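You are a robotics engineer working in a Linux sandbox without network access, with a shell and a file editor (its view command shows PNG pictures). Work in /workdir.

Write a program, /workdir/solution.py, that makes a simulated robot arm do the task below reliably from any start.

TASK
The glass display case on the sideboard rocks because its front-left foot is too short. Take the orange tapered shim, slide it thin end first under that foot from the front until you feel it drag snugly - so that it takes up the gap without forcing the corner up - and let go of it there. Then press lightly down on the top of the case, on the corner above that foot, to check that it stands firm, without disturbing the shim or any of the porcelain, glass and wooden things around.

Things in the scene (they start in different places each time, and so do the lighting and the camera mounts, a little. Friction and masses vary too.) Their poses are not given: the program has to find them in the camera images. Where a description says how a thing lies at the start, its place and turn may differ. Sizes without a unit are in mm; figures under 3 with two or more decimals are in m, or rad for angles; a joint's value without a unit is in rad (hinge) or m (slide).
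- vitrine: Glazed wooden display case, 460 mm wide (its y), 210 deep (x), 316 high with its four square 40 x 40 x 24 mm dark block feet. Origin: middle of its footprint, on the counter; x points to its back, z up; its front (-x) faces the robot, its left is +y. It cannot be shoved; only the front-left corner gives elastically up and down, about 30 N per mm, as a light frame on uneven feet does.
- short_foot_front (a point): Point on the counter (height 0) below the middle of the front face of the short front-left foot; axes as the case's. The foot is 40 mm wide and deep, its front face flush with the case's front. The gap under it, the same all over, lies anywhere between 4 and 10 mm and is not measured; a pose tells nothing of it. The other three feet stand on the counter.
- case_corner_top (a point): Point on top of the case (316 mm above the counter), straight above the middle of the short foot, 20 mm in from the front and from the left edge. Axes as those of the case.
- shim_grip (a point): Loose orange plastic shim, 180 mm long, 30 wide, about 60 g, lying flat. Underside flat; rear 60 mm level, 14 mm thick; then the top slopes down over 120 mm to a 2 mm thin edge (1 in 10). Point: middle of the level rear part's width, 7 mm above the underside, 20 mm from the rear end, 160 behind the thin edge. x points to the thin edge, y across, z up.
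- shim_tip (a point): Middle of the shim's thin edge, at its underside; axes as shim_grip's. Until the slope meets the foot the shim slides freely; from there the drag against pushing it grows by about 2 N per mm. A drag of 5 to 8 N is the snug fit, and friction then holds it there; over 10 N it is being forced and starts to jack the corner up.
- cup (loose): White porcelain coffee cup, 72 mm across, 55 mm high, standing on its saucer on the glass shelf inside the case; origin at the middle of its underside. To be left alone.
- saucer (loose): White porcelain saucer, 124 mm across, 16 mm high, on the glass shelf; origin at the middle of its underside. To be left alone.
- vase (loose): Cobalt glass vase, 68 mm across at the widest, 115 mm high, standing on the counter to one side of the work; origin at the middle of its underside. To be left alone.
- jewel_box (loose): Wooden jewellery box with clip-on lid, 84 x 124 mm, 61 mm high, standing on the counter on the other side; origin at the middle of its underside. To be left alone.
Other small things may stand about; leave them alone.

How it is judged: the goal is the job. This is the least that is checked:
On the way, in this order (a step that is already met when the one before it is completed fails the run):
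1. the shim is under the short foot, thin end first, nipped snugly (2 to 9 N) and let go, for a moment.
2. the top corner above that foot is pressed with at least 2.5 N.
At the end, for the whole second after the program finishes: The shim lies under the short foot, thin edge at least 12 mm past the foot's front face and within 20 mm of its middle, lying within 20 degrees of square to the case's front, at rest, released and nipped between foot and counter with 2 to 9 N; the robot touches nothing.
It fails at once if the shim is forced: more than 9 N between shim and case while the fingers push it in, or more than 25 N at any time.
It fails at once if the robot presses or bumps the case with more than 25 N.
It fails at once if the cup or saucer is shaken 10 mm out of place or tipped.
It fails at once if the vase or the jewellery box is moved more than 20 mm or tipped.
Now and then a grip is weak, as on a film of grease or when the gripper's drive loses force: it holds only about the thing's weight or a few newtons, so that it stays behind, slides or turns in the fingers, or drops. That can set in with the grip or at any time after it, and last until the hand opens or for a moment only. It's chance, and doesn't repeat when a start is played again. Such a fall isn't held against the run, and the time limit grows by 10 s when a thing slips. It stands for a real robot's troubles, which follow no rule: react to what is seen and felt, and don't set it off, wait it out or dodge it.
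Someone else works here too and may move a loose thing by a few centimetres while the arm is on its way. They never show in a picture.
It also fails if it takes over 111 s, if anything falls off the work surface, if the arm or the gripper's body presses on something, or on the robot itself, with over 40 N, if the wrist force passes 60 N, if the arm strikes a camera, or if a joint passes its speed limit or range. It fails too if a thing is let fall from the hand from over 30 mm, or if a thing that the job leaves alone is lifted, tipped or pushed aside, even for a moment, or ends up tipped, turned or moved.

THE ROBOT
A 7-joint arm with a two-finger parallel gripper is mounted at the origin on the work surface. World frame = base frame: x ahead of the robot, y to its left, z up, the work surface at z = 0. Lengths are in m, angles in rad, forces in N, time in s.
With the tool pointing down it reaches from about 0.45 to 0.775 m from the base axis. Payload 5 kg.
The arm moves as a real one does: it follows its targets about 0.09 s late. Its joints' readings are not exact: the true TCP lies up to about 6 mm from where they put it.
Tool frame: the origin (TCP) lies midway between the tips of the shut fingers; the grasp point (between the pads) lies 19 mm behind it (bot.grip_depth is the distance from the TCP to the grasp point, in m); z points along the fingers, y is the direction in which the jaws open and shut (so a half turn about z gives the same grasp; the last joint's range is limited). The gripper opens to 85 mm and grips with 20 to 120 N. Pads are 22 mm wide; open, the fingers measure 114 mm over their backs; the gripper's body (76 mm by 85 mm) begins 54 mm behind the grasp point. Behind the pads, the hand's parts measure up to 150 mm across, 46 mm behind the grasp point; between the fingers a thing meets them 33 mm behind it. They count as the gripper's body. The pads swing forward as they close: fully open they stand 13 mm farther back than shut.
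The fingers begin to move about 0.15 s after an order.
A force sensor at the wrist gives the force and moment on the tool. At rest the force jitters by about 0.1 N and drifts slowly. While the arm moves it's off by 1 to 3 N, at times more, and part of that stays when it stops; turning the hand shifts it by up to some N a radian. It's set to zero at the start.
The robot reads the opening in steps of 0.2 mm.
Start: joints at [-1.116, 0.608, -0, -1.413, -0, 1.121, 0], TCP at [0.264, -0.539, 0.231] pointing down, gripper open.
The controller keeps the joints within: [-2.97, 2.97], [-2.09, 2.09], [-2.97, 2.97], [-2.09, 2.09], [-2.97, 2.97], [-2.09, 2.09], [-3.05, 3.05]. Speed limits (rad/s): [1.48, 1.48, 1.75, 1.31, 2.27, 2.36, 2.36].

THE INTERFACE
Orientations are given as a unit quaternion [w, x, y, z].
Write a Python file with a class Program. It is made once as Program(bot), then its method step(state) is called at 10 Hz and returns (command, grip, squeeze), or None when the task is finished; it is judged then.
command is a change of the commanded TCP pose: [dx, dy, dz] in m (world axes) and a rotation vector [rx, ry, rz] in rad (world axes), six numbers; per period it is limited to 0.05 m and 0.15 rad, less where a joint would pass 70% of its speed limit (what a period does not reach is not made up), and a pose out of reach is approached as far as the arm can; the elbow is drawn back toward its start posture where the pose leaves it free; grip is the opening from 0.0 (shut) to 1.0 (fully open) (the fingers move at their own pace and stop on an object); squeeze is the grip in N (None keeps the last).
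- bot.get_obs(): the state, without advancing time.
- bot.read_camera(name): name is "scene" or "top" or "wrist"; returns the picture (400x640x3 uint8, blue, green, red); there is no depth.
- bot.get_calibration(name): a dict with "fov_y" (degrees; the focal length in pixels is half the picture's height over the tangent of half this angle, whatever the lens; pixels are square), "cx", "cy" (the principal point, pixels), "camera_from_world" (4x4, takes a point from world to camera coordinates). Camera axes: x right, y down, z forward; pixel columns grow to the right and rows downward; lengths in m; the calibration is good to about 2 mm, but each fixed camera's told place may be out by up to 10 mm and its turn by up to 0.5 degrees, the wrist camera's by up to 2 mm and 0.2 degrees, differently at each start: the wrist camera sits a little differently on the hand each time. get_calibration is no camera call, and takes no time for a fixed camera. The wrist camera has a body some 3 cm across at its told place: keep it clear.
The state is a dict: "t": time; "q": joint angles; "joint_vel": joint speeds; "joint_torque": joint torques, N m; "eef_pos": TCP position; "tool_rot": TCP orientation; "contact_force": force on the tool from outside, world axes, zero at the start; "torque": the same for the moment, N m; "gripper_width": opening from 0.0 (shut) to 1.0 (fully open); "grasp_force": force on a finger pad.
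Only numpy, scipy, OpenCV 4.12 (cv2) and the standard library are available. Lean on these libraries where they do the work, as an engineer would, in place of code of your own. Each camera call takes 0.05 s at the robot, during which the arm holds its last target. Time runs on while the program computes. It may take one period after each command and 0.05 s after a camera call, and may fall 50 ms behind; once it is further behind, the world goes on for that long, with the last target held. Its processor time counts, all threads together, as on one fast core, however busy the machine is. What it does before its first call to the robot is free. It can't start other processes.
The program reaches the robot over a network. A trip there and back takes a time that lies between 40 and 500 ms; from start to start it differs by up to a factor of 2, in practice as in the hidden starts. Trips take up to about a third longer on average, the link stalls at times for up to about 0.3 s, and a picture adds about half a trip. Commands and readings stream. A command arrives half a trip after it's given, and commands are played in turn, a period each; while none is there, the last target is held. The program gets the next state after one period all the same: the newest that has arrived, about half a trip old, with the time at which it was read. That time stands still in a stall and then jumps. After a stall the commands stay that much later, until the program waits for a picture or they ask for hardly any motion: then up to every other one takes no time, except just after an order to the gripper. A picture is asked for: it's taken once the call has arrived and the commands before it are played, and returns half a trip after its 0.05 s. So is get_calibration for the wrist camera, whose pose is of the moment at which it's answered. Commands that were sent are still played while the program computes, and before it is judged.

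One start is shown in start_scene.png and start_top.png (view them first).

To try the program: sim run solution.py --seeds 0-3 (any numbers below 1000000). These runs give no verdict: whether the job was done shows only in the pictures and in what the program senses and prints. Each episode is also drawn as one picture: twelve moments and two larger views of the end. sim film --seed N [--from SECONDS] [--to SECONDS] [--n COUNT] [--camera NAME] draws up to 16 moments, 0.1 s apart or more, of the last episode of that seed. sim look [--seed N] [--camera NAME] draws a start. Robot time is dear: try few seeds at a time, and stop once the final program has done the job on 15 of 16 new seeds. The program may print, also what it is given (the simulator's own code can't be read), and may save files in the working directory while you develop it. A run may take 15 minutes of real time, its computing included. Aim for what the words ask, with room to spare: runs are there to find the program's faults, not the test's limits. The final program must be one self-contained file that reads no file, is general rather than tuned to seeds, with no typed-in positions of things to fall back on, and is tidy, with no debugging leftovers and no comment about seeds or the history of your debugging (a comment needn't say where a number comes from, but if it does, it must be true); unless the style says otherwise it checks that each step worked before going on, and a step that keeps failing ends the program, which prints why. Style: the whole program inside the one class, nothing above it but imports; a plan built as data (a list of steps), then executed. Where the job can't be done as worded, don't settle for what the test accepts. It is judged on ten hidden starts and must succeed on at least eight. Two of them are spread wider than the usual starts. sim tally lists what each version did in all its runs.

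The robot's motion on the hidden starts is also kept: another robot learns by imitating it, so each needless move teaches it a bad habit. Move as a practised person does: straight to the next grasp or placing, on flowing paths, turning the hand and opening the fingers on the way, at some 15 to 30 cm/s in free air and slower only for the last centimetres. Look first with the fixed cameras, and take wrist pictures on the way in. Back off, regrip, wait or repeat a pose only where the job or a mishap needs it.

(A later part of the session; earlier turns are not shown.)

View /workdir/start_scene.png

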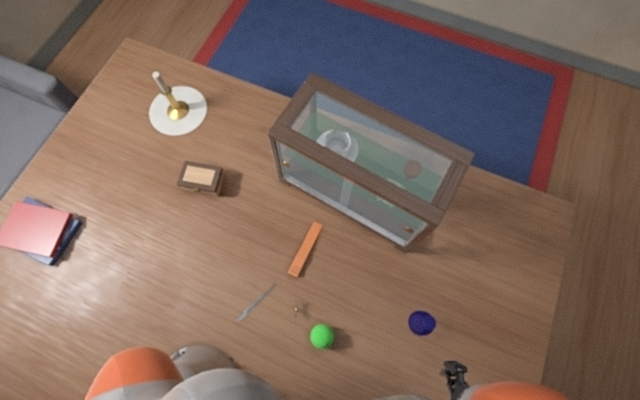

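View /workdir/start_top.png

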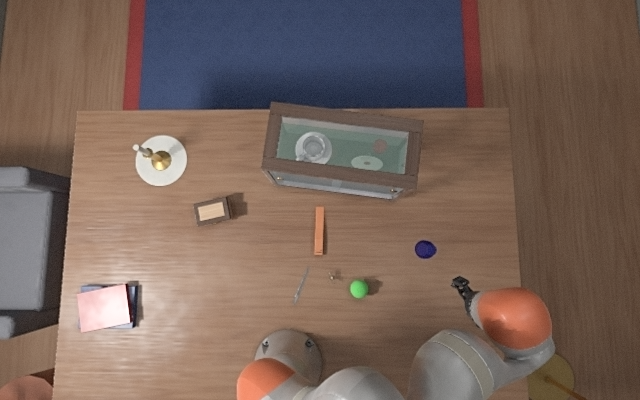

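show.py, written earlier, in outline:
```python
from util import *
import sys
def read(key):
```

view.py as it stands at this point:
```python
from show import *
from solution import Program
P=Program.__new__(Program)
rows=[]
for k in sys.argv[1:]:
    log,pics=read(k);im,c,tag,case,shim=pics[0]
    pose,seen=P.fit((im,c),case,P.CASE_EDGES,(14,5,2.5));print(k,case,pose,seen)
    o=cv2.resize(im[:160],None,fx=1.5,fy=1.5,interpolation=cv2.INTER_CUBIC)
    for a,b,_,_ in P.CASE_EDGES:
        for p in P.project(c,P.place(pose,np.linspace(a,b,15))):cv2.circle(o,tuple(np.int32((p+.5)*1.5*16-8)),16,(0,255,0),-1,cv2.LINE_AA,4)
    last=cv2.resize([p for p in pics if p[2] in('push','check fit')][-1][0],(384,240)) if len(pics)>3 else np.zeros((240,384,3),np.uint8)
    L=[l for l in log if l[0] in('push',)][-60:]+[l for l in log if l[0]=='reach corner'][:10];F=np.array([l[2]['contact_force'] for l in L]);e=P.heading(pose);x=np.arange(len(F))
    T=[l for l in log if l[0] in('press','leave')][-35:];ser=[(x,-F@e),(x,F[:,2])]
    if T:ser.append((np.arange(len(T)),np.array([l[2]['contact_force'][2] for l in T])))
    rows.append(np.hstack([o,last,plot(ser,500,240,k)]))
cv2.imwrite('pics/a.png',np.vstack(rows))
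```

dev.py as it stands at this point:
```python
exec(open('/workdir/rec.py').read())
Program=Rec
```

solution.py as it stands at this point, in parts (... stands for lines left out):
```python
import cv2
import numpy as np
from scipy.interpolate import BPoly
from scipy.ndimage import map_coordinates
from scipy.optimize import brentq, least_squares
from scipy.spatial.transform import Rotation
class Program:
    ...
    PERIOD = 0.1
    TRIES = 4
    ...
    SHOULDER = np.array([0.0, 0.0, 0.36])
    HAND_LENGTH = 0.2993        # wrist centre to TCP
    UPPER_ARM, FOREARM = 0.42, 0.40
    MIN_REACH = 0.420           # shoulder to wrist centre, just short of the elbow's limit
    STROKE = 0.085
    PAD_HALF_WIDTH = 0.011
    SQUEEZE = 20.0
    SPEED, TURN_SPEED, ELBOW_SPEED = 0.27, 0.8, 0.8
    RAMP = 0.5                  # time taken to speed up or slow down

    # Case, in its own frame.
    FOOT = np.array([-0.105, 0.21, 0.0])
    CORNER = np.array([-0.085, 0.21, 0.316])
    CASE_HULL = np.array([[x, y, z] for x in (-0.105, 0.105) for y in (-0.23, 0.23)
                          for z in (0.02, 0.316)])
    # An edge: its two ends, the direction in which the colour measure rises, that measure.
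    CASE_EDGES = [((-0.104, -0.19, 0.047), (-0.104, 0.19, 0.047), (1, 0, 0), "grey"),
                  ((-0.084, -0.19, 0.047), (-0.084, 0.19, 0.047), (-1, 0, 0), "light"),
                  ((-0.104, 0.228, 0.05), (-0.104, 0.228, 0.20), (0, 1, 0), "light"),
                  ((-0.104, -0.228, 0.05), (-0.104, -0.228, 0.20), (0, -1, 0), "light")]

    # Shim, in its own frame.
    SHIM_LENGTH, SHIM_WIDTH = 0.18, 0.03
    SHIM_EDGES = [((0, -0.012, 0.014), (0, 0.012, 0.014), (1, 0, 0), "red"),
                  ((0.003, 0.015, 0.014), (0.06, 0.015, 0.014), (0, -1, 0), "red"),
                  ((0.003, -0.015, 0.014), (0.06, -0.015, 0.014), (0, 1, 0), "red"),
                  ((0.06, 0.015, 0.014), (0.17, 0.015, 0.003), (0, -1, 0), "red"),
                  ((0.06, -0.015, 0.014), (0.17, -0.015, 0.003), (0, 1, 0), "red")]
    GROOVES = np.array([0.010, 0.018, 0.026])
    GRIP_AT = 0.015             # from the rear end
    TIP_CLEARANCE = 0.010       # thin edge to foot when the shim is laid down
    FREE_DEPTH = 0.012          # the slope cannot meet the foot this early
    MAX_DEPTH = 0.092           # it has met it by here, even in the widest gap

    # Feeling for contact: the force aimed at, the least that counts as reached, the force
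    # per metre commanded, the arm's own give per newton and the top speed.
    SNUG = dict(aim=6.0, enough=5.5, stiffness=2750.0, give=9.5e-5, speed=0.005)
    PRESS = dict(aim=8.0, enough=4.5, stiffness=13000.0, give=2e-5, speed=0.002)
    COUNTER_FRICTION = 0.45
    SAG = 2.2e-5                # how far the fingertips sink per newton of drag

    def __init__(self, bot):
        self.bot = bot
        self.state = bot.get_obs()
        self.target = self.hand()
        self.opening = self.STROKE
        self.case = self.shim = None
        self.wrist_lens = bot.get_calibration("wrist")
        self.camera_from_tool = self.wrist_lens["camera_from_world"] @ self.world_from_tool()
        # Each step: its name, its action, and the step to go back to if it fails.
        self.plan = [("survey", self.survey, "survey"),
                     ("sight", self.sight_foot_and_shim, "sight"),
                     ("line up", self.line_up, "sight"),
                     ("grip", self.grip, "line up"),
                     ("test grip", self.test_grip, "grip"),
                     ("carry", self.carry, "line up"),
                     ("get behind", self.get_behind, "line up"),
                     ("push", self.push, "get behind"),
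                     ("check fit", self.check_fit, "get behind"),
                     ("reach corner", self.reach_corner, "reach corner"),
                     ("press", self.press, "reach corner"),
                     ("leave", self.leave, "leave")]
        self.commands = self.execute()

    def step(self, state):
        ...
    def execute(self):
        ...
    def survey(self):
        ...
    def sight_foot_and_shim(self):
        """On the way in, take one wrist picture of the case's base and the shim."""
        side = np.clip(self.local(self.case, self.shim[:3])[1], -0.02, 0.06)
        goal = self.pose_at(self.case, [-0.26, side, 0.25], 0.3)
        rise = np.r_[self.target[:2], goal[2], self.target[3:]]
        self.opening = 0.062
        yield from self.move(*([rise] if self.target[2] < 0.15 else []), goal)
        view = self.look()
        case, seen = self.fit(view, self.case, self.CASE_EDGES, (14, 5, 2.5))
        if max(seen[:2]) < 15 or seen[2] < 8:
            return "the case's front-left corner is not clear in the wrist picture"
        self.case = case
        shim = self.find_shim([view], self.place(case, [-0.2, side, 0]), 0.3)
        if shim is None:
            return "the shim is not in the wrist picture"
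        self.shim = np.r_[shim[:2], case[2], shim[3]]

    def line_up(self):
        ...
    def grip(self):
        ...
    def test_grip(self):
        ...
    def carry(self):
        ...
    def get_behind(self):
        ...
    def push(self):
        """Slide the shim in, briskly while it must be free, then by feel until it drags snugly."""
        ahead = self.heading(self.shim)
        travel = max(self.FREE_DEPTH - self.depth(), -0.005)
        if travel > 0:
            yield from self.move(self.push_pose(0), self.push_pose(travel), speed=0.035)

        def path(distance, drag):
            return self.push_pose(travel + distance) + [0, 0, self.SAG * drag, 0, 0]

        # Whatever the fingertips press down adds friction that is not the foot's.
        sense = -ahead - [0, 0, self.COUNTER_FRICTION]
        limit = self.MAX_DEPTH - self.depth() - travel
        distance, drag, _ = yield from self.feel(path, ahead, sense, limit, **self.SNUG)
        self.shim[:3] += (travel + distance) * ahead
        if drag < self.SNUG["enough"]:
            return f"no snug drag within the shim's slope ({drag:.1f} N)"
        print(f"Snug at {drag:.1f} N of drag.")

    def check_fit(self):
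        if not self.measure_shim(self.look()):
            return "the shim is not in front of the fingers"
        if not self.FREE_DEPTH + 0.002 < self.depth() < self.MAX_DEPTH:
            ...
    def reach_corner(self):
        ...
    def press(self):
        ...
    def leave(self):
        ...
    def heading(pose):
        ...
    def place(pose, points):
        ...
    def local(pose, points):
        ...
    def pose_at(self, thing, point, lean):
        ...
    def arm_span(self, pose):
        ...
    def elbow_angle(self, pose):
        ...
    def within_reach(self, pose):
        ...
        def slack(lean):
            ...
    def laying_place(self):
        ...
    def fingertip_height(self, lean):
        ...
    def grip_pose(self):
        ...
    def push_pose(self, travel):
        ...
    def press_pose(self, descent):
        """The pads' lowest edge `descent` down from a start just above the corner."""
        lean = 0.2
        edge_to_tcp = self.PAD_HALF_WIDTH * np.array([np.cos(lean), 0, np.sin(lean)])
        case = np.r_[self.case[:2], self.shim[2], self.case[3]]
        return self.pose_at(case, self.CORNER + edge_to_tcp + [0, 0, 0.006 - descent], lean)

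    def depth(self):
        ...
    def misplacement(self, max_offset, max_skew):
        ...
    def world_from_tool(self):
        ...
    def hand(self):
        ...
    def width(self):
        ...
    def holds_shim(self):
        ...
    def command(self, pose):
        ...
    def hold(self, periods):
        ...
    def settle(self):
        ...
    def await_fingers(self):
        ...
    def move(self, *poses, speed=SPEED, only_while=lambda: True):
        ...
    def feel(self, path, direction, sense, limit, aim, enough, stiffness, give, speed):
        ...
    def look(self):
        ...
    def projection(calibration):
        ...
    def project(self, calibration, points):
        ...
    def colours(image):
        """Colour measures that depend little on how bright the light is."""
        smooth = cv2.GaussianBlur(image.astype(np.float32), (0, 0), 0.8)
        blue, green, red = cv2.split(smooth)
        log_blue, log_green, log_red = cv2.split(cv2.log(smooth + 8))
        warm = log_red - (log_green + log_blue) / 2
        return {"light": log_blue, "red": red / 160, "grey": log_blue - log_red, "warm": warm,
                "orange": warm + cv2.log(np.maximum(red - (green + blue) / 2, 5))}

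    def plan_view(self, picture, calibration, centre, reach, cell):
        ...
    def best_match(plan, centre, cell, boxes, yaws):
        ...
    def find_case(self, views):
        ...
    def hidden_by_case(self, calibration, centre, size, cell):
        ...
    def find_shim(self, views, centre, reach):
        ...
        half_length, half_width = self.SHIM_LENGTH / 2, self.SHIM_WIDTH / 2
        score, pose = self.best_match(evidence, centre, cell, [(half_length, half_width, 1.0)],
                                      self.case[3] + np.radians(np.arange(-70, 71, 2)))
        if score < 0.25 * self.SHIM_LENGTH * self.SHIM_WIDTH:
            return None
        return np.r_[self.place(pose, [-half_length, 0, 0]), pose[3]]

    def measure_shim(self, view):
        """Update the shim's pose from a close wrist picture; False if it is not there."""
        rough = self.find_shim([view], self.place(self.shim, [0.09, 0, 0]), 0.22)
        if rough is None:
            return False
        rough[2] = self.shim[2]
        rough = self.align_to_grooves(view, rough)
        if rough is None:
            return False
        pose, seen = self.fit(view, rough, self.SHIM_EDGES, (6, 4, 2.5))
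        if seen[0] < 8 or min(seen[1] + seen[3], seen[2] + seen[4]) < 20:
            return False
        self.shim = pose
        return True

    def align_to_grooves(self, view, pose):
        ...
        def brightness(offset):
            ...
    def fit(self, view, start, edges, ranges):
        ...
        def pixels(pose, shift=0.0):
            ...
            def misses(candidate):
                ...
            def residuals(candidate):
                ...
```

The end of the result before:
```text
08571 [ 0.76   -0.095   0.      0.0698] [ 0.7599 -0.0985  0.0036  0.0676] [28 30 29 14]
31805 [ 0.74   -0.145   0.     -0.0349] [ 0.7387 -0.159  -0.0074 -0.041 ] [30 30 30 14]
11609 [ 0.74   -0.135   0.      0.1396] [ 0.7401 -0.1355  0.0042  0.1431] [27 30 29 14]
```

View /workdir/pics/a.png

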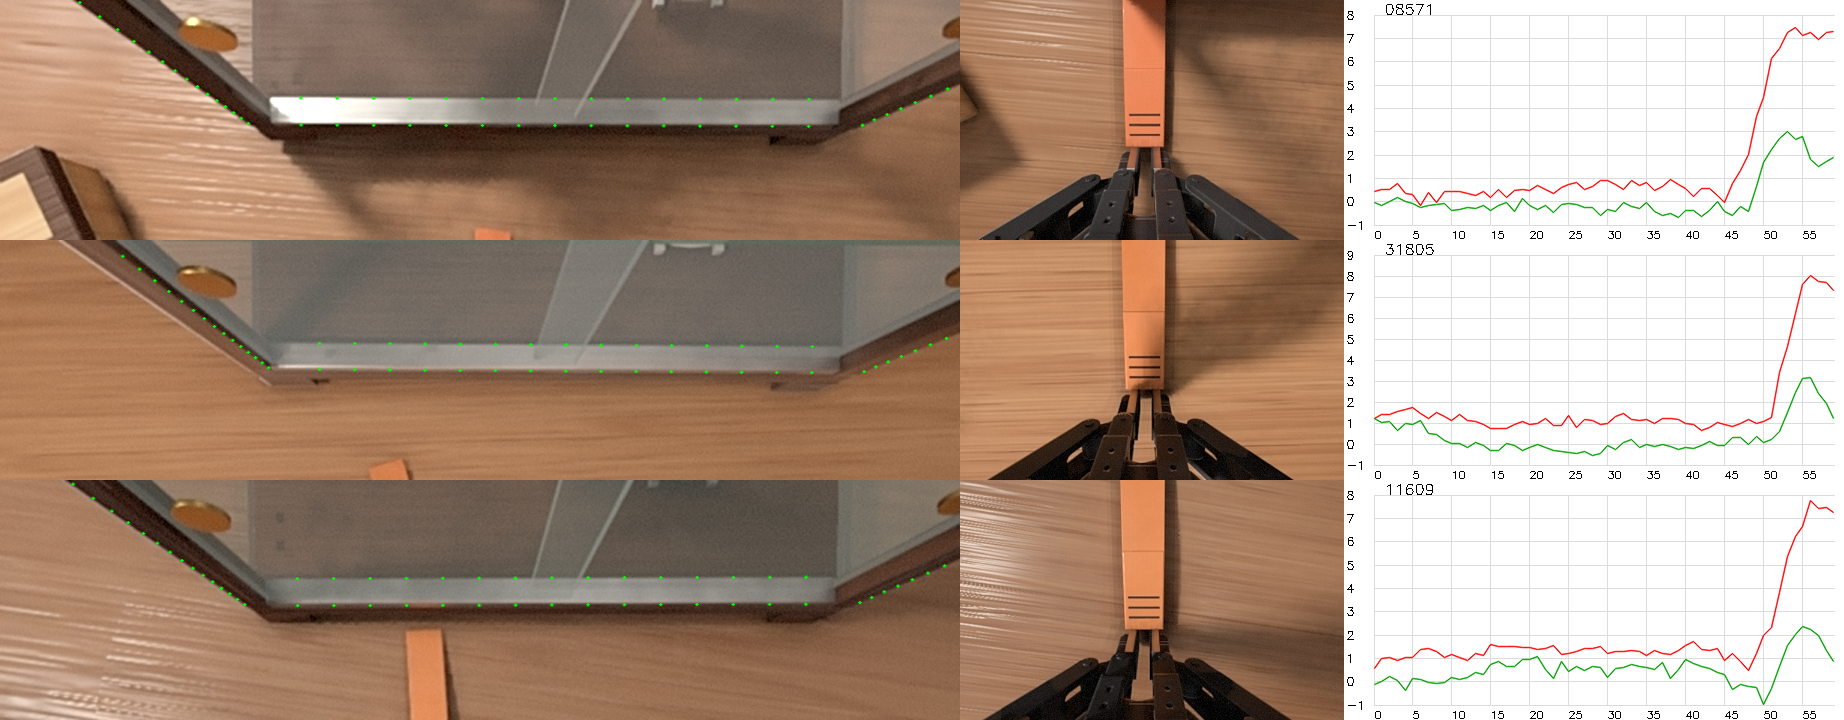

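```bash
cd /workdir; cat > prof.py <<'E'
from show import *
from solution import Program
from scipy.ndimage import map_coordinates
P=Program.__new__(Program)
V=[(p[0],p[1],p[3]) for p in (read(k)[1][0] for k in '08571 31805 11609 87865 01935 29936'.split())]
rows=[]
for im,c,case in V:
    m=P.colours(im);f=cv2.GaussianBlur(im.astype(np.float32),(0,0),.8)
    rows.append(np.hstack([im[:140]]+[cv2.cvtColor(np.clip(a[:140],0,255).astype(np.uint8),8) for a in ((m['grey']+1)*220,(m['orange']-2)*80)]))
cv2.imwrite('pics/a.png',np.vstack(rows))
E
python3 prof.py
```

View /workdir/pics/a.png

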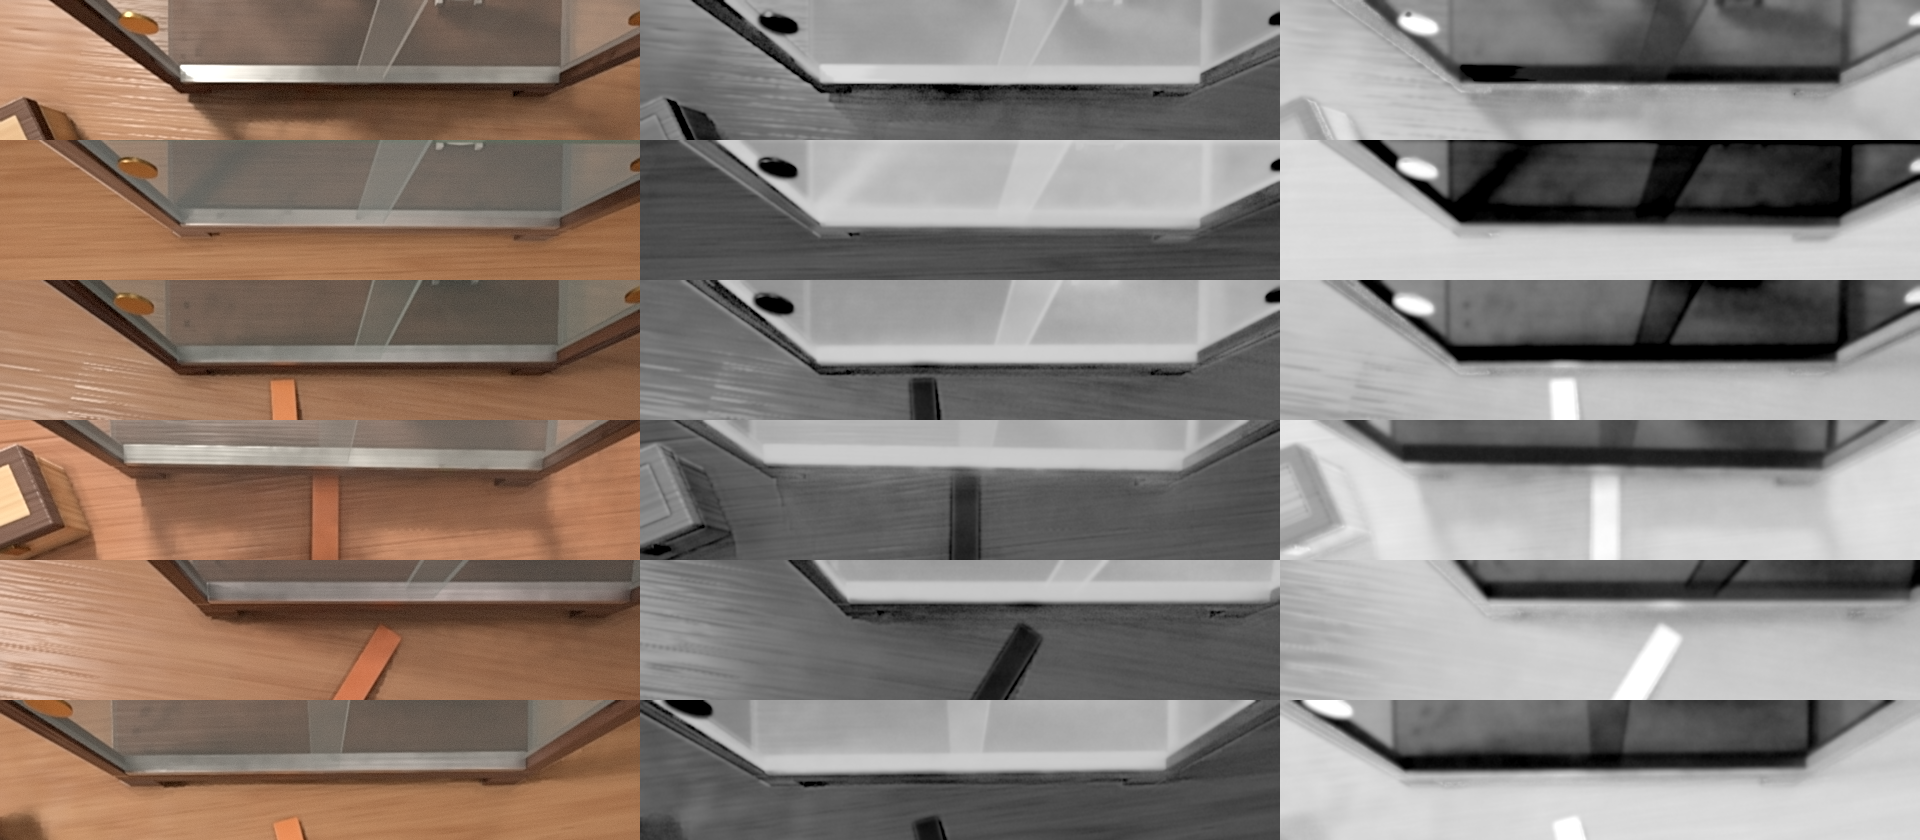

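```bash
cd /workdir; cat >> prof.py <<'E'
for im,c,case in V:
    g=P.colours(im)['grey'];pose,seen=P.fit((im,c),case,P.CASE_EDGES,(14,5,2.5));o=[]
    for sg in (1,-1):
        xs=np.arange(-.108,-.08,.0005);pr=[]
        for x in xs:
            q=P.project(c,P.place(pose,np.linspace([x,sg*.211,.055],[x,sg*.211,.11],20)));pr.append(map_coordinates(g,q.T[::-1],order=1,mode='nearest').mean())
        o.append(xs[np.gradient(pr).argmax()].round(4))
    print(pose,o)
E
python3 prof.py
```

```text
[ 0.7599 -0.0985  0.0036  0.0676] [np.float64(-0.1055), np.float64(-0.0935)]
[ 0.7387 -0.159  -0.0074 -0.041 ] [np.float64(-0.108), np.float64(-0.0925)]
[ 0.7401 -0.1355  0.0042  0.1431] [np.float64(-0.1025), np.float64(-0.0925)]
[ 0.7209 -0.0876  0.0046 -0.1205] [np.float64(-0.1015), np.float64(-0.093)]
[ 0.7092 -0.1899 -0.0011  0.1413] [np.float64(-0.104), np.float64(-0.108)]
[ 0.7592 -0.1771  0.0023 -0.1266] [np.float64(-0.102), np.float64(-0.093)]
```

```bash
cd /workdir; python3 - <<'E'
s=open('solution.py').read()
def rep(a,b):
    global s
    assert s.count(a)==1,(a,s.count(a)); s=s.replace(a,b)
def between(a,b,new):
    global s
    i=s.index(a);j=s.index(b,i);s=s[:i]+new+s[j:]
between("    CASE_EDGES =","\n    # Shim, in",'''    # Where the grey doors and their track meet the wood: plain in any light, but soft.
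    DOOR_EDGES = [((-0.104, -0.19, 0.047), (-0.104, 0.19, 0.047), (1, 0, 0), "grey"),
                  ((-0.103, 0.211, 0.055), (-0.103, 0.211, 0.15), (0, -1, 0), "grey"),
                  ((-0.093, -0.211, 0.055), (-0.093, -0.211, 0.15), (0, 1, 0), "grey")]
    # The back of the track and the outsides of the posts: sharp, but with others close by.
    FRAME_EDGES = [((-0.084, -0.19, 0.047), (-0.084, 0.19, 0.047), (-1, 0, 0), "blue"),
                   ((-0.104, 0.228, 0.05), (-0.104, 0.228, 0.18), (0, 1, 0), "red"),
                   ((-0.104, -0.228, 0.05), (-0.104, -0.228, 0.18), (0, -1, 0), "red")]
''')
rep('"light": log_blue','"blue": log_blue')
between("        case, seen = self.fit(view, self.case","            return \"the case's front-left",'''        case, _ = self.fit(view, self.case, self.DOOR_EDGES, (24, 10, 5))
        case, seen = self.fit(view, case, self.DOOR_EDGES + self.FRAME_EDGES, (3.5, 2.5))
        if seen[0] + seen[3] < 20 or seen[1] + seen[4] < 12:
''')
rep('''                     ("check fit", self.check_fit, "get behind"),
''','')
rep('''of drag.")

    def check_fit(self):
''','''of drag.")
        return self.bad_fit()

    def bad_fit(self):
        """What a wrist picture shows to be wrong with the shim's seat, or None."""
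''')
open('solution.py','w').write(s)
E
cat > casetest.py <<'E'
from show import *
from solution import Program
import glob
P=Program.__new__(Program);rng=np.random.default_rng(0)
def F(v,c):
    c,_=P.fit(v,c,P.DOOR_EDGES,(24,10,5));return (c,*P.fit(v,c,P.DOOR_EDGES+P.FRAME_EDGES,(3.5,2.5)))
for f in sorted(glob.glob('data/r_*')):
    pics=read(f[7:12])[1]
    if not pics:continue
    im,c,tag,case,shim=pics[0];a,b,seen=F((im,c),case)
    E=np.array([P.place(F((im,c),np.r_[b[:2],0,b[3]]+rng.uniform(-1,1,4)*[.022,.022,0,.05])[1],P.FOOT)-P.place(b,P.FOOT) for _ in range(15)])
    print(f[7:12],b,(P.place(a,P.FOOT)-P.place(b,P.FOOT))*1e3,seen,abs(E).max(0)*1e3)
E
python3 casetest.py; sed -i 's/P.fit((im,c),case,P.CASE_EDGES,(14,5,2.5))/P.fit((im,c),P.fit((im,c),case,P.DOOR_EDGES,(24,10,5))[0],P.DOOR_EDGES+P.FRAME_EDGES,(3.5,2.5))/; s/in P.CASE_EDGES/in P.DOOR_EDGES+P.FRAME_EDGES/' view.py
```

```text
01935 [ 0.7081 -0.1906  0.0018  0.141 ] [-0.9146 -0.9143  1.0407] [30 22  1 30 18  0] [1.3521 3.5713 2.2318]
08571 [ 0.7595 -0.0982  0.0048  0.0675] [ 0.3203 -1.3718 -2.5298] [29 11 25 30 30 15] [ 7.3351 14.0182 17.8357]
11609 [ 0.7401 -0.1349  0.004   0.1432] [-0.1293 -1.2869 -1.9731] [28 30 26 30 30 16] [4.2174 5.5192 8.5778]
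29936 [ 0.7595 -0.1776  0.0015 -0.1262] [-0.133  -0.5034 -1.4621] [30 30 28 30 22 23] [ 3.2431  8.2347 10.8151]
31805 [ 0.735  -0.1494  0.004  -0.0403] [ 0.3153 -0.1416 -0.1273] [30 30 24 30 30 15] [ 5.9178 14.0324 17.23  ]
87865 [ 0.7207 -0.0875  0.0052 -0.1205] [ 0.593  -1.5433 -1.2539] [30  9 19 30 17 18] [0.0032 0.0093 0.0066]
```

```bash
cd /workdir; python3 - <<'E'
s=open('solution.py').read()
s=s.replace('''        case, _ = self.fit(view, self.case, self.DOOR_EDGES, (24, 10, 5))
        case, seen = self.fit(view, case, self.DOOR_EDGES + self.FRAME_EDGES, (3.5, 2.5))
        if seen[0] + seen[3] < 20 or seen[1] + seen[4] < 12:
            return "the case's front-left corner is not clear in the wrist picture"
''','''        case = self.measure_case(view)
        if case is None:
            return "the case's front-left corner is not clear in the wrist picture"
''')
s=s.replace('''    def measure_shim(''','''    def measure_case(self, view):
        """The case's pose from a wrist picture of its base: first the track, then the posts."""
        pose = np.r_[self.case[:2], 0.0, self.case[3]]
        pose, _ = self.fit(view, pose, self.DOOR_EDGES[:1], (28, 8))
        pose, _ = self.fit(view, np.r_[pose[:2], 0.0, pose[3]], self.DOOR_EDGES, (20, 10, 5))
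        pose, seen = self.fit(view, pose, self.DOOR_EDGES + self.FRAME_EDGES, (3.5, 2.5))
        track, left_post = seen[0] + seen[3], seen[1] + seen[4]
        return pose if track >= 20 and left_post >= 12 and abs(pose[2]) < 0.012 else None

    def measure_shim(''')
open('solution.py','w').write(s)
E
cat > casetest.py <<'E'
from show import *
from solution import Program
import glob
P=Program.__new__(Program);rng=np.random.default_rng(0)
def F(v,c):
    P.case=c;r=P.measure_case(v);return r if r is not None else np.array([9,9,9,0.])
for f in sorted(glob.glob('data/r_*')):
    pics=read(f[7:12])[1]
    if not pics:continue
    im,c,tag,case,shim=pics[0];b=F((im,c),case)
    E=np.array([P.place(F((im,c),b+rng.uniform(-1,1,4)*[.022,.022,0,.05]),P.FOOT)-P.place(b,P.FOOT) for _ in range(25)])
    print(f[7:12],b,P.fit((im,c),b,P.DOOR_EDGES+P.FRAME_EDGES,(2.5,))[1],np.sort(abs(E[:,:2]).max(1))[-4:]*1e3)
E
python3 casetest.py;  sim run dev.py --seeds 6,8,9 | cut -c1-170
```

```text
01935 [ 0.7081 -0.1906  0.0018  0.141 ] [28 21  0 30 18  0] [1.0111 1.0119 1.0183 1.029 ]
08571 [ 0.7595 -0.0982  0.0048  0.0675] [29 12 25 30 30 15] [0.0039 0.0039 0.0039 0.0039]
11609 [ 0.7401 -0.1349  0.004   0.1432] [29 30 26 30 30 16] [0.0046 0.0064 0.0064 0.0064]
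29936 [ 0.7595 -0.1776  0.0015 -0.1262] [30 30 28 30 24 23] [0.012  0.0123 0.0134 0.0136]
31805 [ 0.735  -0.1494  0.004  -0.0403] [30 30 24 30 30 15] [0.0019 0.0019 0.0021 0.0022]
87865 [ 0.7207 -0.0875  0.0052 -0.1205] [30  9 19 30 17 18] [0.0033 0.0033 0.0033 0.0035]
seed 6: ran (33.84 s, 0.21 s of it while the program computed)
  peaks (forces smoothed over 0.04 s; joint_speed as a share of its limit): {'wrist_N': 8.94, 'joint_speed': 0.58}
  printed:
    key 31805
    survey 0.1-0.1 case [ 0.74   -0.145   0.     -0.0349] shim [ 0.4048 -0.0458  0.      0.2443] 
    sight 0.1-3.5 case [ 0.7351 -0.1494  0.0039 -0.0402] shim [ 0.3962 -0.0517  0.0039  0.239 ] 
    line up 3.5-5.3 case [ 0.7351 -0.1494  0.0039 -0.0402] shim [ 0.4011 -0.0524  0.0042  0.2461] 
    grip 5.3-7.0 case [ 0.7351 -0.1494  0.0039 -0.0402] shim [ 0.4011 -0.0524  0.0042  0.2461] 
    test grip 7.0-7.0 case [ 0.7351 -0.1494  0.0039 -0.0402] shim [ 0.4011 -0.0524  0.0042  0.2461] 
    carry 7.0-8.3 case [ 0.7351 -0.1494  0.0039 -0.0402] shim [ 0.4488  0.0723  0.0042 -0.0402] 
    get behind 8.3-10.2 case [ 0.7351 -0.1494  0.0039 -0.0402] shim [ 0.4486  0.0709  0.0051 -0.0298] 
    Snug at 5.9 N of drag.
    push 10.2-22.5 case [ 0.7351 -0.1494  0.0039 -0.0402] shim [ 0.515   0.0683  0.0054 -0.0281] 
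    reach corner 22.5-25.4 case [ 0.7351 -0.1494  0.0039 -0.0402] shim [ 0.515   0.0683  0.0054 -0.0281] 
    The corner stands firm: 0.3 mm of give under 6.2 N.
    press 25.4-31.6 case [ 0.7351 -0.1494  0.0039 -0.0402] shim [ 0.515   0.0683  0.0054 -0.0281] 
    leave 31.6-32.4 case [ 0.7351 -0.1494  0.0039 -0.0402] shim [ 0.515   0.0683  0.0054 -0.0281] 
    Done.
seed 8: ran (29.12 s, 0.17 s of it while the program computed)
  peaks (forces smoothed over 0.04 s; joint_speed as a share of its limit): {'wrist_N': 8.81, 'joint_speed': 0.61}; upsets: ['shim was moved 16 mm at 4.6 s']
  printed:
    key 46256
    survey 0.1-0.1 case [ 0.775  -0.125   0.      0.1047] shim [ 0.4015 -0.1571  0.     -0.3491] 
    sight 0.1-3.7 case [ 0.7697 -0.1241  0.0025  0.0928] shim [ 0.3887 -0.1548  0.0025 -0.3261] 
    line up 3.7-6.4 case [ 0.7697 -0.1241  0.0025  0.0928] shim [ 0.4015 -0.1406  0.0038 -0.3457] 
    grip 6.4-8.1 case [ 0.7697 -0.1241  0.0025  0.0928] shim [ 0.4015 -0.1406  0.0038 -0.3457] 
    test grip 8.1-8.1 case [ 0.7697 -0.1241  0.0025  0.0928] shim [ 0.4015 -0.1406  0.0038 -0.3457] 
    carry 8.1-9.8 case [ 0.7697 -0.1241  0.0025  0.0928] shim [0.4565 0.0576 0.0038 0.0928] 
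    get behind 9.8-11.7 case [ 0.7697 -0.1241  0.0025  0.0928] shim [0.4565 0.0577 0.0038 0.089 ] 
    Snug at 5.8 N of drag.
    push 11.7-18.4 case [ 0.7697 -0.1241  0.0025  0.0928] shim [0.4935 0.061  0.004  0.0877] 
    reach corner 18.4-21.3 case [ 0.7697 -0.1241  0.0025  0.0928] shim [0.4935 0.061  0.004  0.0877] 
    The corner stands firm: 0.2 mm of give under 5.9 N.
    press 21.3-26.9 case [ 0.7697 -0.1241  0.0025  0.0928] shim [0.4935 0.061  0.004  0.0877] 
    leave 26.9-27.6 case [ 0.7697 -0.1241  0.0025  0.0928] shim [0.4935 0.061  0.004  0.0877] 
    Done.
seed 9: ran (43.15 s, 0.22 s of it while the program computed)
  peaks (forces smoothed over 0.04 s; joint_speed as a share of its limit): {'wrist_N': 8.54, 'joint_speed': 0.59}; upsets: ['shim was moved 22 mm at 4.6 s']
  printed:
    key 94101
    survey 0.1-0.1 case [ 0.725  -0.22    0.      0.0698] shim [ 0.3949 -0.0846  0.      0.1745] 
    sight 0.1-3.6 case [ 0.7252 -0.2344  0.0041  0.0815] shim [ 0.3936 -0.0936  0.0041  0.1862] 
    line up 3.6-6.5 case [ 0.7252 -0.2344  0.0041  0.0815] shim [ 0.3728 -0.1027  0.0037  0.1657] 
    grip 6.5-8.3 case [ 0.7252 -0.2344  0.0041  0.0815] shim [ 0.3728 -0.1027  0.0037  0.1657] 
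    test grip 8.3-8.3 case [ 0.7252 -0.2344  0.0041  0.0815] shim [ 0.3728 -0.1027  0.0037  0.1657] 
    carry 8.3-9.2 case [ 0.7252 -0.2344  0.0041  0.0815] shim [ 0.4141 -0.0491  0.0037  0.0815] 
    get behind 9.2-11.3 case [ 0.7252 -0.2344  0.0041  0.0815] shim [ 0.4149 -0.0506  0.0041  0.093 ] 
    Snug at 5.7 N of drag.
    push 11.3-30.5 case [ 0.7252 -0.2344  0.0041  0.0815] shim [ 0.5019 -0.0431  0.0043  0.093 ] 
    reach corner 30.5-33.4 case [ 0.7252 -0.2344  0.0041  0.0815] shim [ 0.5019 -0.0431  0.0043  0.093 ] 
    The corner stands firm: 0.2 mm of give under 6.7 N.
    press 33.4-40.8 case [ 0.7252 -0.2344  0.0041  0.0815] shim [ 0.5019 -0.0431  0.0043  0.093 ] 
    leave 40.8-41.5 case [ 0.7252 -0.2344  0.0041  0.0815] shim [ 0.5019 -0.0431  0.0043  0.093 ] 
    Done.
seed 6 drawn, picture: /workdir/pics/film_24_6.png
seed 8 drawn, picture: /workdir/pics/film_24_8.png
seed 9 drawn, picture: /workdir/pics/film_24_9.png
3 run
```

```bash
cd /workdir; python3 view.py 31805 46256 94101; cat > clear.py <<'E'
from show import *
from solution import Program
P=Program.__new__(Program)
def boxd(p,lo,hi): return np.linalg.norm(np.maximum(np.maximum(lo-p,p-hi),0),axis=-1)
for k in sys.argv[1:]:
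    log,pics=read(k);case=pics[-1][3];shim=pics[-1][4];D=[]
    for tag,t,s in log:
        P.state=s;T=P.world_from_tool();pts=np.array([[.08,.0056,-.1434],[0,0,-.2993],[0,0,-.218],[0.0,0,-.11],[.011,0,0]])@T[:3,:3].T+T[:3,3]
        D.append(boxd(P.local(case,pts),np.array([-.105,-.23,0]),np.array([.105,.23,.316]))*1e3)
    D=np.array(D);tags=np.array([l[0] for l in log]);pr=[l for l in log if l[0]=='press'];lv=[l for l in log if l[0]=='leave']
    P.case,P.shim=case,shim;h=pr[0][1][2]
    on=[l[2]['eef_pos'][2] for l in pr if l[2]['contact_force'][2]-pr[0][2]['contact_force'][2]>1.5][0]
    ph=[l[2]['eef_pos'] for l in log if l[0]=='push'][-1]
    sw=(tags=='reach corner')&np.array([l[2]['eef_pos'][2]<.325 for l in log])&np.array([P.local(case,l[2]['eef_pos'])[0]<-.1 for l in log])
    print(k,'cam,wrist,flange,body dist',D.min(0)[:4].round(0),tags[D.argmin(0)][0],'tip in swing',D[sw,4].min().round(0),'gap to top %.1f'%((h-on)*1e3),'depth %.0f'%(P.depth()*1e3),'maxq4',max(-l[2]['q'][3] for l in log).round(3),'drift',max(np.linalg.norm(l[2]['eef_pos']-l[1][:3]) for l in [[l for l in log if l[0]=='grip'][-1]]).round(4))
E
python3 clear.py 31805 46256 94101; sim film --seed 9 --from 26 --to 42 --n 16 --camera scene
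```

View /workdir/pics/a.png

View /workdir/pics/film_24_9.png

```text
31805 [ 0.74   -0.145   0.     -0.0349] [ 0.7351 -0.1494  0.0038 -0.0403] [30 30 24 30 30 15]
46256 [ 0.775  -0.125   0.      0.1047] [ 0.7697 -0.1241  0.0025  0.0928] [30 30 30 30 28 29]
94101 [ 0.725  -0.22    0.      0.0698] [ 0.7252 -0.2344  0.0041  0.0815] [30 30 21 30  0 13]
31805 cam,wrist,flange,body dist [ 65. 159. 152. 109.] reach corner tip in swing 98.0 gap to top 8.0 depth 59 maxq4 2.065 drift 0.0001
46256 cam,wrist,flange,body dist [ 89. 176. 172. 111.] reach corner tip in swing 112.0 gap to top 6.5 depth 30 maxq4 2.061 drift 0.0001
94101 cam,wrist,flange,body dist [ 49. 147. 137. 109.] reach corner tip in swing 93.0 gap to top 7.2 depth 80 maxq4 2.067 drift 0.0001
picture: /workdir/pics/part_0_9.png
```

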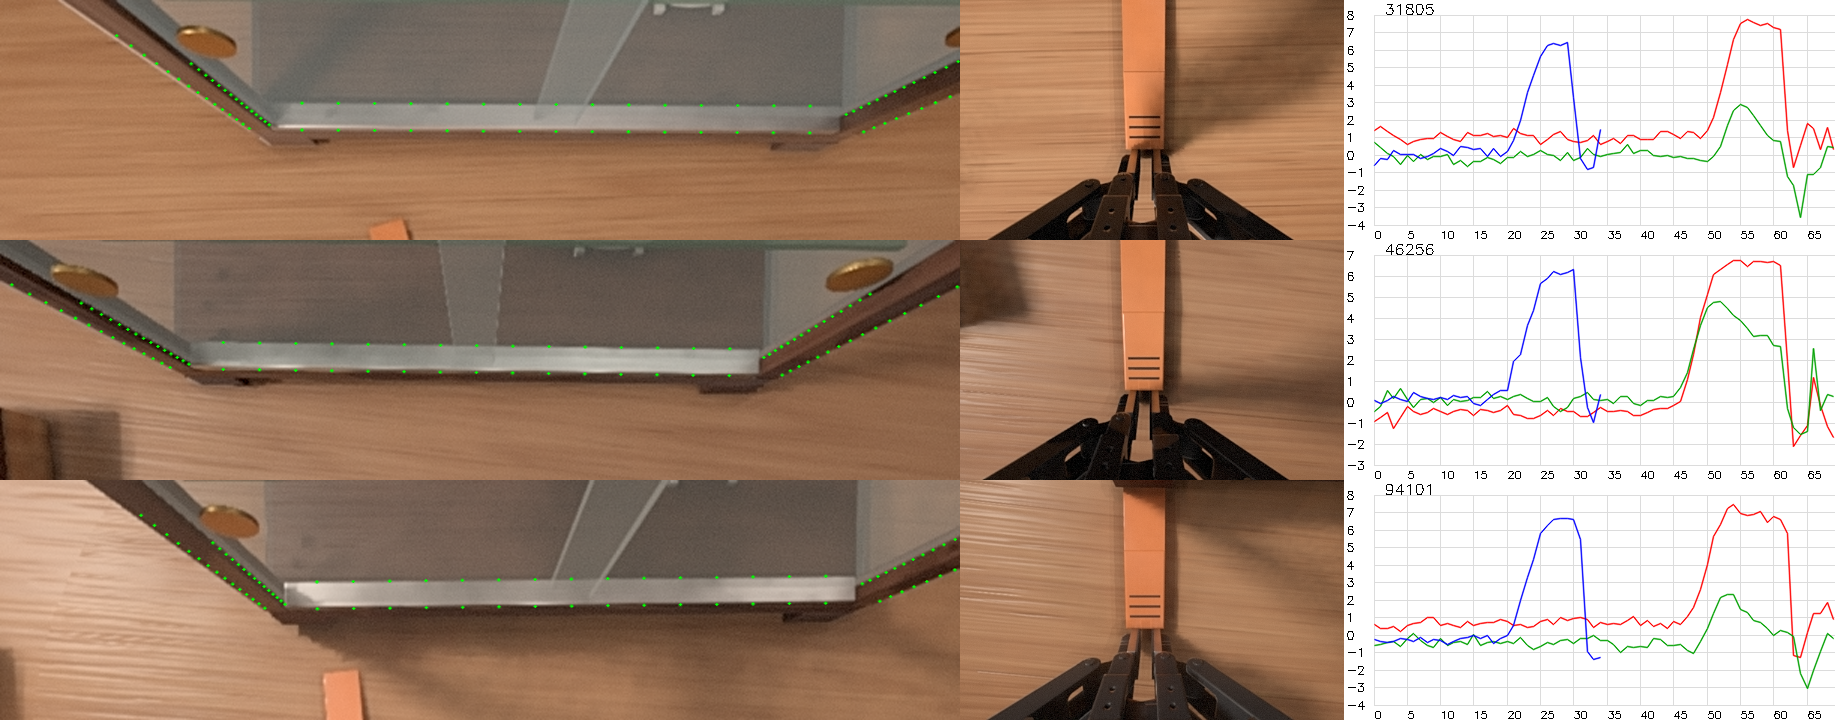

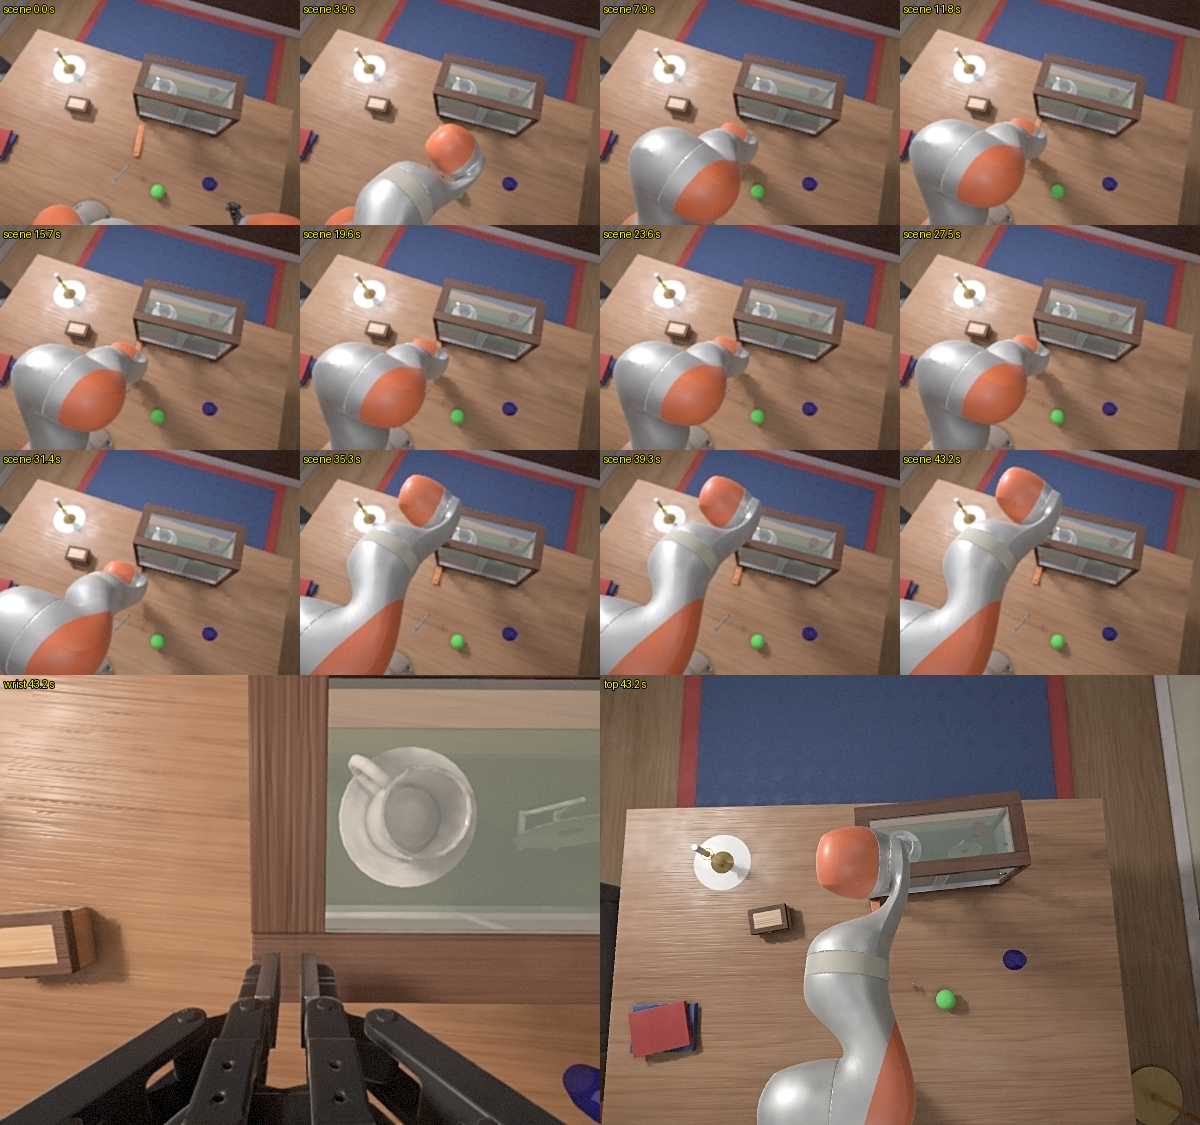

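```bash
cd /workdir; sed -i 's/PRESS = dict(aim=8.0/PRESS = dict(aim=9.5/; s/\[0, 0, 0.006 - descent\]/[0, 0, 0.0055 - descent]/' solution.py
cat > exp3.py <<'E'
exec(open('/workdir/rec.py').read())
class Program(Rec):
    n=0;done=False
    def step(s,st):
        c=super().step(st)
        if s.tag=='carry' and not s.done:
            s.n+=1
            if 6<=s.n: c=(c[0],.5,c[2])     # injected drop
        elif s.n: s.done=True
        return c
    def push(s):
        r=yield from super().push();s.home=s.target.copy();s.s0=s.shim.copy();return r
    def leave(s):
        yield from super().leave()
        b=s.home-np.r_[s.heading(s.case)*.05,0,0];h=np.r_[b[:2],.42,b[3:]]
        yield from s.move(s.target+[0,0,.05,0,0],h,h,b+[0,0,.2,0,0],b,s.home-np.r_[s.heading(s.case)*.003,0,0]);yield from s.settle()
        s.measure_shim(s.look());print('shim moved mm',(s.shim-s.s0)*1e3)
E
sim run exp3.py --seeds 10 | cut -c1-190; python3 -c "
from show import *
z=lambda k:cv2.resize((255*([p for p in read(k)[1] if p[2]=='push'][-1][0][:90,200:420]/255.)**.6).astype(np.uint8),None,fx=4,fy=4,interpolation=cv2.INTER_CUBIC)
im=read('94101')[1][0][0]
cv2.imwrite('pics/a.png',np.vstack([z('94101'),cv2.resize((255*(im[20:110,60:280]/255.)**.6).astype(np.uint8),None,fx=4,fy=4,interpolation=cv2.INTER_CUBIC)]))"
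```

View /workdir/pics/a.png

```text
seed 10: ran (35.98 s, 0.42 s of it while the program computed)
  peaks (forces smoothed over 0.04 s; joint_speed as a share of its limit): {'wrist_N': 7.92, 'joint_speed': 0.59}
  printed:
    key 35918
    survey 0.1-0.1 case [ 0.745  -0.235   0.     -0.1047] shim [ 0.4335 -0.1757  0.      0.1745] 
    sight 0.1-3.3 case [ 0.737  -0.239   0.001  -0.1074] shim [ 0.4283 -0.1768  0.001   0.1719] 
    line up 3.3-5.0 case [ 0.737  -0.239   0.001  -0.1074] shim [ 0.4295 -0.1803  0.0019  0.1747] 
    grip 5.0-6.7 case [ 0.737  -0.239   0.001  -0.1074] shim [ 0.4295 -0.1803  0.0019  0.1747] 
    test grip 6.7-6.7 case [ 0.737  -0.239   0.001  -0.1074] shim [ 0.4295 -0.1803  0.0019  0.1747] 
    carry 6.7-7.2 case [ 0.737  -0.239   0.001  -0.1074] shim [ 0.4306 -0.1747  0.0019  0.1655] the shim slipped in the fingers
    'carry' failed: the shim slipped in the fingers; going back to 'line up'
    line up 7.2-8.9 case [ 0.737  -0.239   0.001  -0.1074] shim [ 0.431  -0.1642  0.0029  0.1507] 
    grip 8.9-10.6 case [ 0.737  -0.239   0.001  -0.1074] shim [ 0.431  -0.1642  0.0029  0.1507] 
    test grip 10.6-10.6 case [ 0.737  -0.239   0.001  -0.1074] shim [ 0.431  -0.1642  0.0029  0.1507] 
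    carry 10.6-12.1 case [ 0.737  -0.239   0.001  -0.1074] shim [ 0.4662  0.0014  0.0029 -0.1074] 
    get behind 12.1-14.1 case [ 0.737  -0.239   0.001  -0.1074] shim [ 0.4661  0.0019  0.0024 -0.1109] 
    Snug at 6.0 N of drag.
    push 14.1-23.6 case [ 0.737  -0.239   0.001  -0.1074] shim [ 0.5183 -0.0038  0.0027 -0.1096] 
    reach corner 23.6-26.6 case [ 0.737  -0.239   0.001  -0.1074] shim [ 0.5183 -0.0038  0.0027 -0.1096] 
    The corner stands firm: 0.2 mm of give under 7.4 N.
    press 26.6-30.3 case [ 0.737  -0.239   0.001  -0.1074] shim [ 0.5183 -0.0038  0.0027 -0.1096] 
    shim moved mm [-0.42587721  0.11379696 -0.09916402 -0.10522708]
    leave 30.3-34.5 case [ 0.737  -0.239   0.001  -0.1074] shim [ 0.5179 -0.0036  0.0026 -0.1098] 
    Done.
seed 10 drawn, picture: /workdir/pics/film_25_10.png
1 run
```

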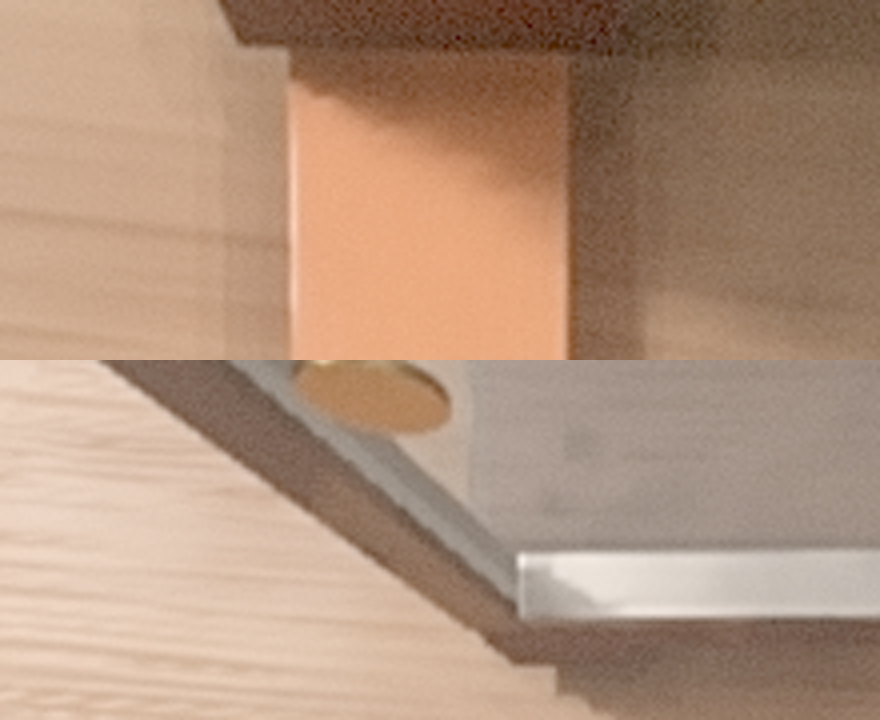

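```bash
cd /workdir; sed -i 's/aim=6.0, enough=5.5/aim=6.4, enough=5.9/; s/SAG = 2.2e-5/SAG = 2.7e-5/' solution.py
cat > exp3.py <<'E'
exec(open('/workdir/rec.py').read())
class Program(Rec):
    fake=1;off=1
    def test_grip(s):
        if s.fake: s.fake=0;return 'injected weak grip'
        return (yield from super().test_grip())
    def laying_place(s):
        return super().laying_place()+np.array([-.004,-.012*s.off,0,0])
    def get_behind(s):
        s.off=0;return (yield from super().get_behind())
    def push(s):
        r=yield from super().push();s.home=s.target-np.r_[s.heading(s.case)*.003,0,0];a=s.shim.copy()
        yield from s.move(s.home);yield from s.settle();s.measure_shim(s.look());s.s0=s.shim.copy();print('unload',(s.shim-a)*1e3);return r
    def leave(s):
        yield from super().leave()
        b=s.home-np.r_[s.heading(s.case)*.05,0,0];h=np.r_[b[:2],.42,b[3:]]
        yield from s.move(s.target+[0,0,.05,0,0],h,h,b+[0,0,.2,0,0],b,s.home);yield from s.settle()
        s.measure_shim(s.look());print('shim moved mm',(s.shim-s.s0)*1e3)
E
sim run exp3.py --seeds 11,3 | sed 's/ case \[[^]]*\]//' | cut -c1-170
```

```text
seed 11: ran (39.07 s, 0.35 s of it while the program computed)
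  peaks (forces smoothed over 0.04 s; joint_speed as a share of its limit): {'wrist_N': 8.94, 'joint_speed': 0.59}
  printed:
    key 92351
    survey 0.1-0.1 shim [ 0.3976 -0.1459  0.      0.2793] 
    sight 0.1-3.2 shim [ 0.3994 -0.1457  0.0031  0.2602] 
    line up 3.2-4.9 shim [ 0.4031 -0.1493  0.0019  0.2885] 
    grip 4.9-6.6 shim [ 0.4031 -0.1493  0.0019  0.2885] 
    test grip 6.6-6.6 shim [ 0.4031 -0.1493  0.0019  0.2885] injected weak grip
    'test grip' failed: injected weak grip; going back to 'grip'
    grip 6.6-7.7 shim [ 0.4031 -0.1493  0.0019  0.2885] 
    test grip 7.7-7.7 shim [ 0.4031 -0.1493  0.0019  0.2885] 
    carry 7.7-9.1 shim [ 0.4401 -0.006   0.0019 -0.1238] 
    get behind 9.1-10.9 shim [ 0.4399 -0.0074  0.0027 -0.1154] the shim is 12 mm off the foot's middle and 0 degrees off square
    'get behind' failed: the shim is 12 mm off the foot's middle and 0 degrees off square; going back to 'line up'
    line up 10.9-12.7 shim [ 0.4407 -0.0075  0.0031 -0.1156] 
    grip 12.7-14.4 shim [ 0.4407 -0.0075  0.0031 -0.1156] 
    test grip 14.4-14.4 shim [ 0.4407 -0.0075  0.0031 -0.1156] 
    carry 14.4-15.1 shim [ 0.4401  0.006   0.0031 -0.1238] 
    get behind 15.1-16.9 shim [ 0.4392  0.0048  0.0027 -0.1152] 
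    Snug at 6.1 N of drag.
    unload [-0.34995582  0.08362954 -0.03375561  0.09353491]
    push 16.9-27.1 shim [ 0.493  -0.0019  0.003  -0.1151] 
    reach corner 27.1-30.0 shim [ 0.493  -0.0019  0.003  -0.1151] 
    The corner stands firm: 0.2 mm of give under 7.2 N.
    press 30.0-33.6 shim [ 0.493  -0.0019  0.003  -0.1151] 
    shim moved mm [ 0.01717069 -0.00228842  0.00170347  0.01598792]
    leave 33.6-37.7 shim [ 0.493  -0.0019  0.003  -0.115 ] 
    Done.
seed 3: ran (38.79 s, 0.49 s of it while the program computed)
  peaks (forces smoothed over 0.04 s; joint_speed as a share of its limit): {'wrist_N': 10.12, 'joint_speed': 0.59}; upsets: ['shim was moved 25 mm at 2.8 s']
  printed:
    key 08472
    survey 0.1-0.1 shim [ 0.4512 -0.0681  0.      0.0349] 
    sight 0.1-3.3 shim [ 0.4369 -0.0408  0.0036 -0.0028] 
    line up 3.3-5.1 shim [ 0.4412 -0.0446  0.004   0.0255] 
    grip 5.1-6.8 shim [ 0.4412 -0.0446  0.004   0.0255] 
    test grip 6.8-6.8 shim [ 0.4412 -0.0446  0.004   0.0255] injected weak grip
    'test grip' failed: injected weak grip; going back to 'grip'
    grip 6.8-7.9 shim [ 0.4412 -0.0446  0.004   0.0255] 
    test grip 7.9-7.9 shim [ 0.4412 -0.0446  0.004   0.0255] 
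    carry 7.9-9.0 shim [0.4082 0.0308 0.004  0.0321] 
    get behind 9.0-10.9 shim [0.4077 0.0301 0.0044 0.0323] the shim is 12 mm off the foot's middle and 0 degrees off square
    'get behind' failed: the shim is 12 mm off the foot's middle and 0 degrees off square; going back to 'line up'
    line up 10.9-12.8 shim [0.4085 0.0303 0.0047 0.0325] 
    grip 12.8-14.5 shim [0.4085 0.0303 0.0047 0.0325] 
    test grip 14.5-14.5 shim [0.4085 0.0303 0.0047 0.0325] 
    carry 14.5-15.2 shim [0.4082 0.0428 0.0047 0.0321] 
    get behind 15.2-17.1 shim [0.4073 0.042  0.0044 0.0369] 
    Snug at 6.1 N of drag.
    unload [-0.5148251   0.01155473 -0.11546002 -0.38233982]
    push 17.1-25.8 shim [0.4539 0.0434 0.0043 0.0374] 
    reach corner 25.8-28.8 shim [0.4539 0.0434 0.0043 0.0374] 
    The corner stands firm: 0.2 mm of give under 7.8 N.
    press 28.8-33.3 shim [0.4539 0.0434 0.0043 0.0374] 
    shim moved mm [-0.03919104 -0.04613463 -0.04055298 -0.12723056]
    leave 33.3-37.4 shim [0.4538 0.0433 0.0043 0.0373] 
    Done.
seed 3 drawn, picture: /workdir/pics/film_27_3.png
seed 11 drawn, picture: /workdir/pics/film_27_11.png
2 run
```

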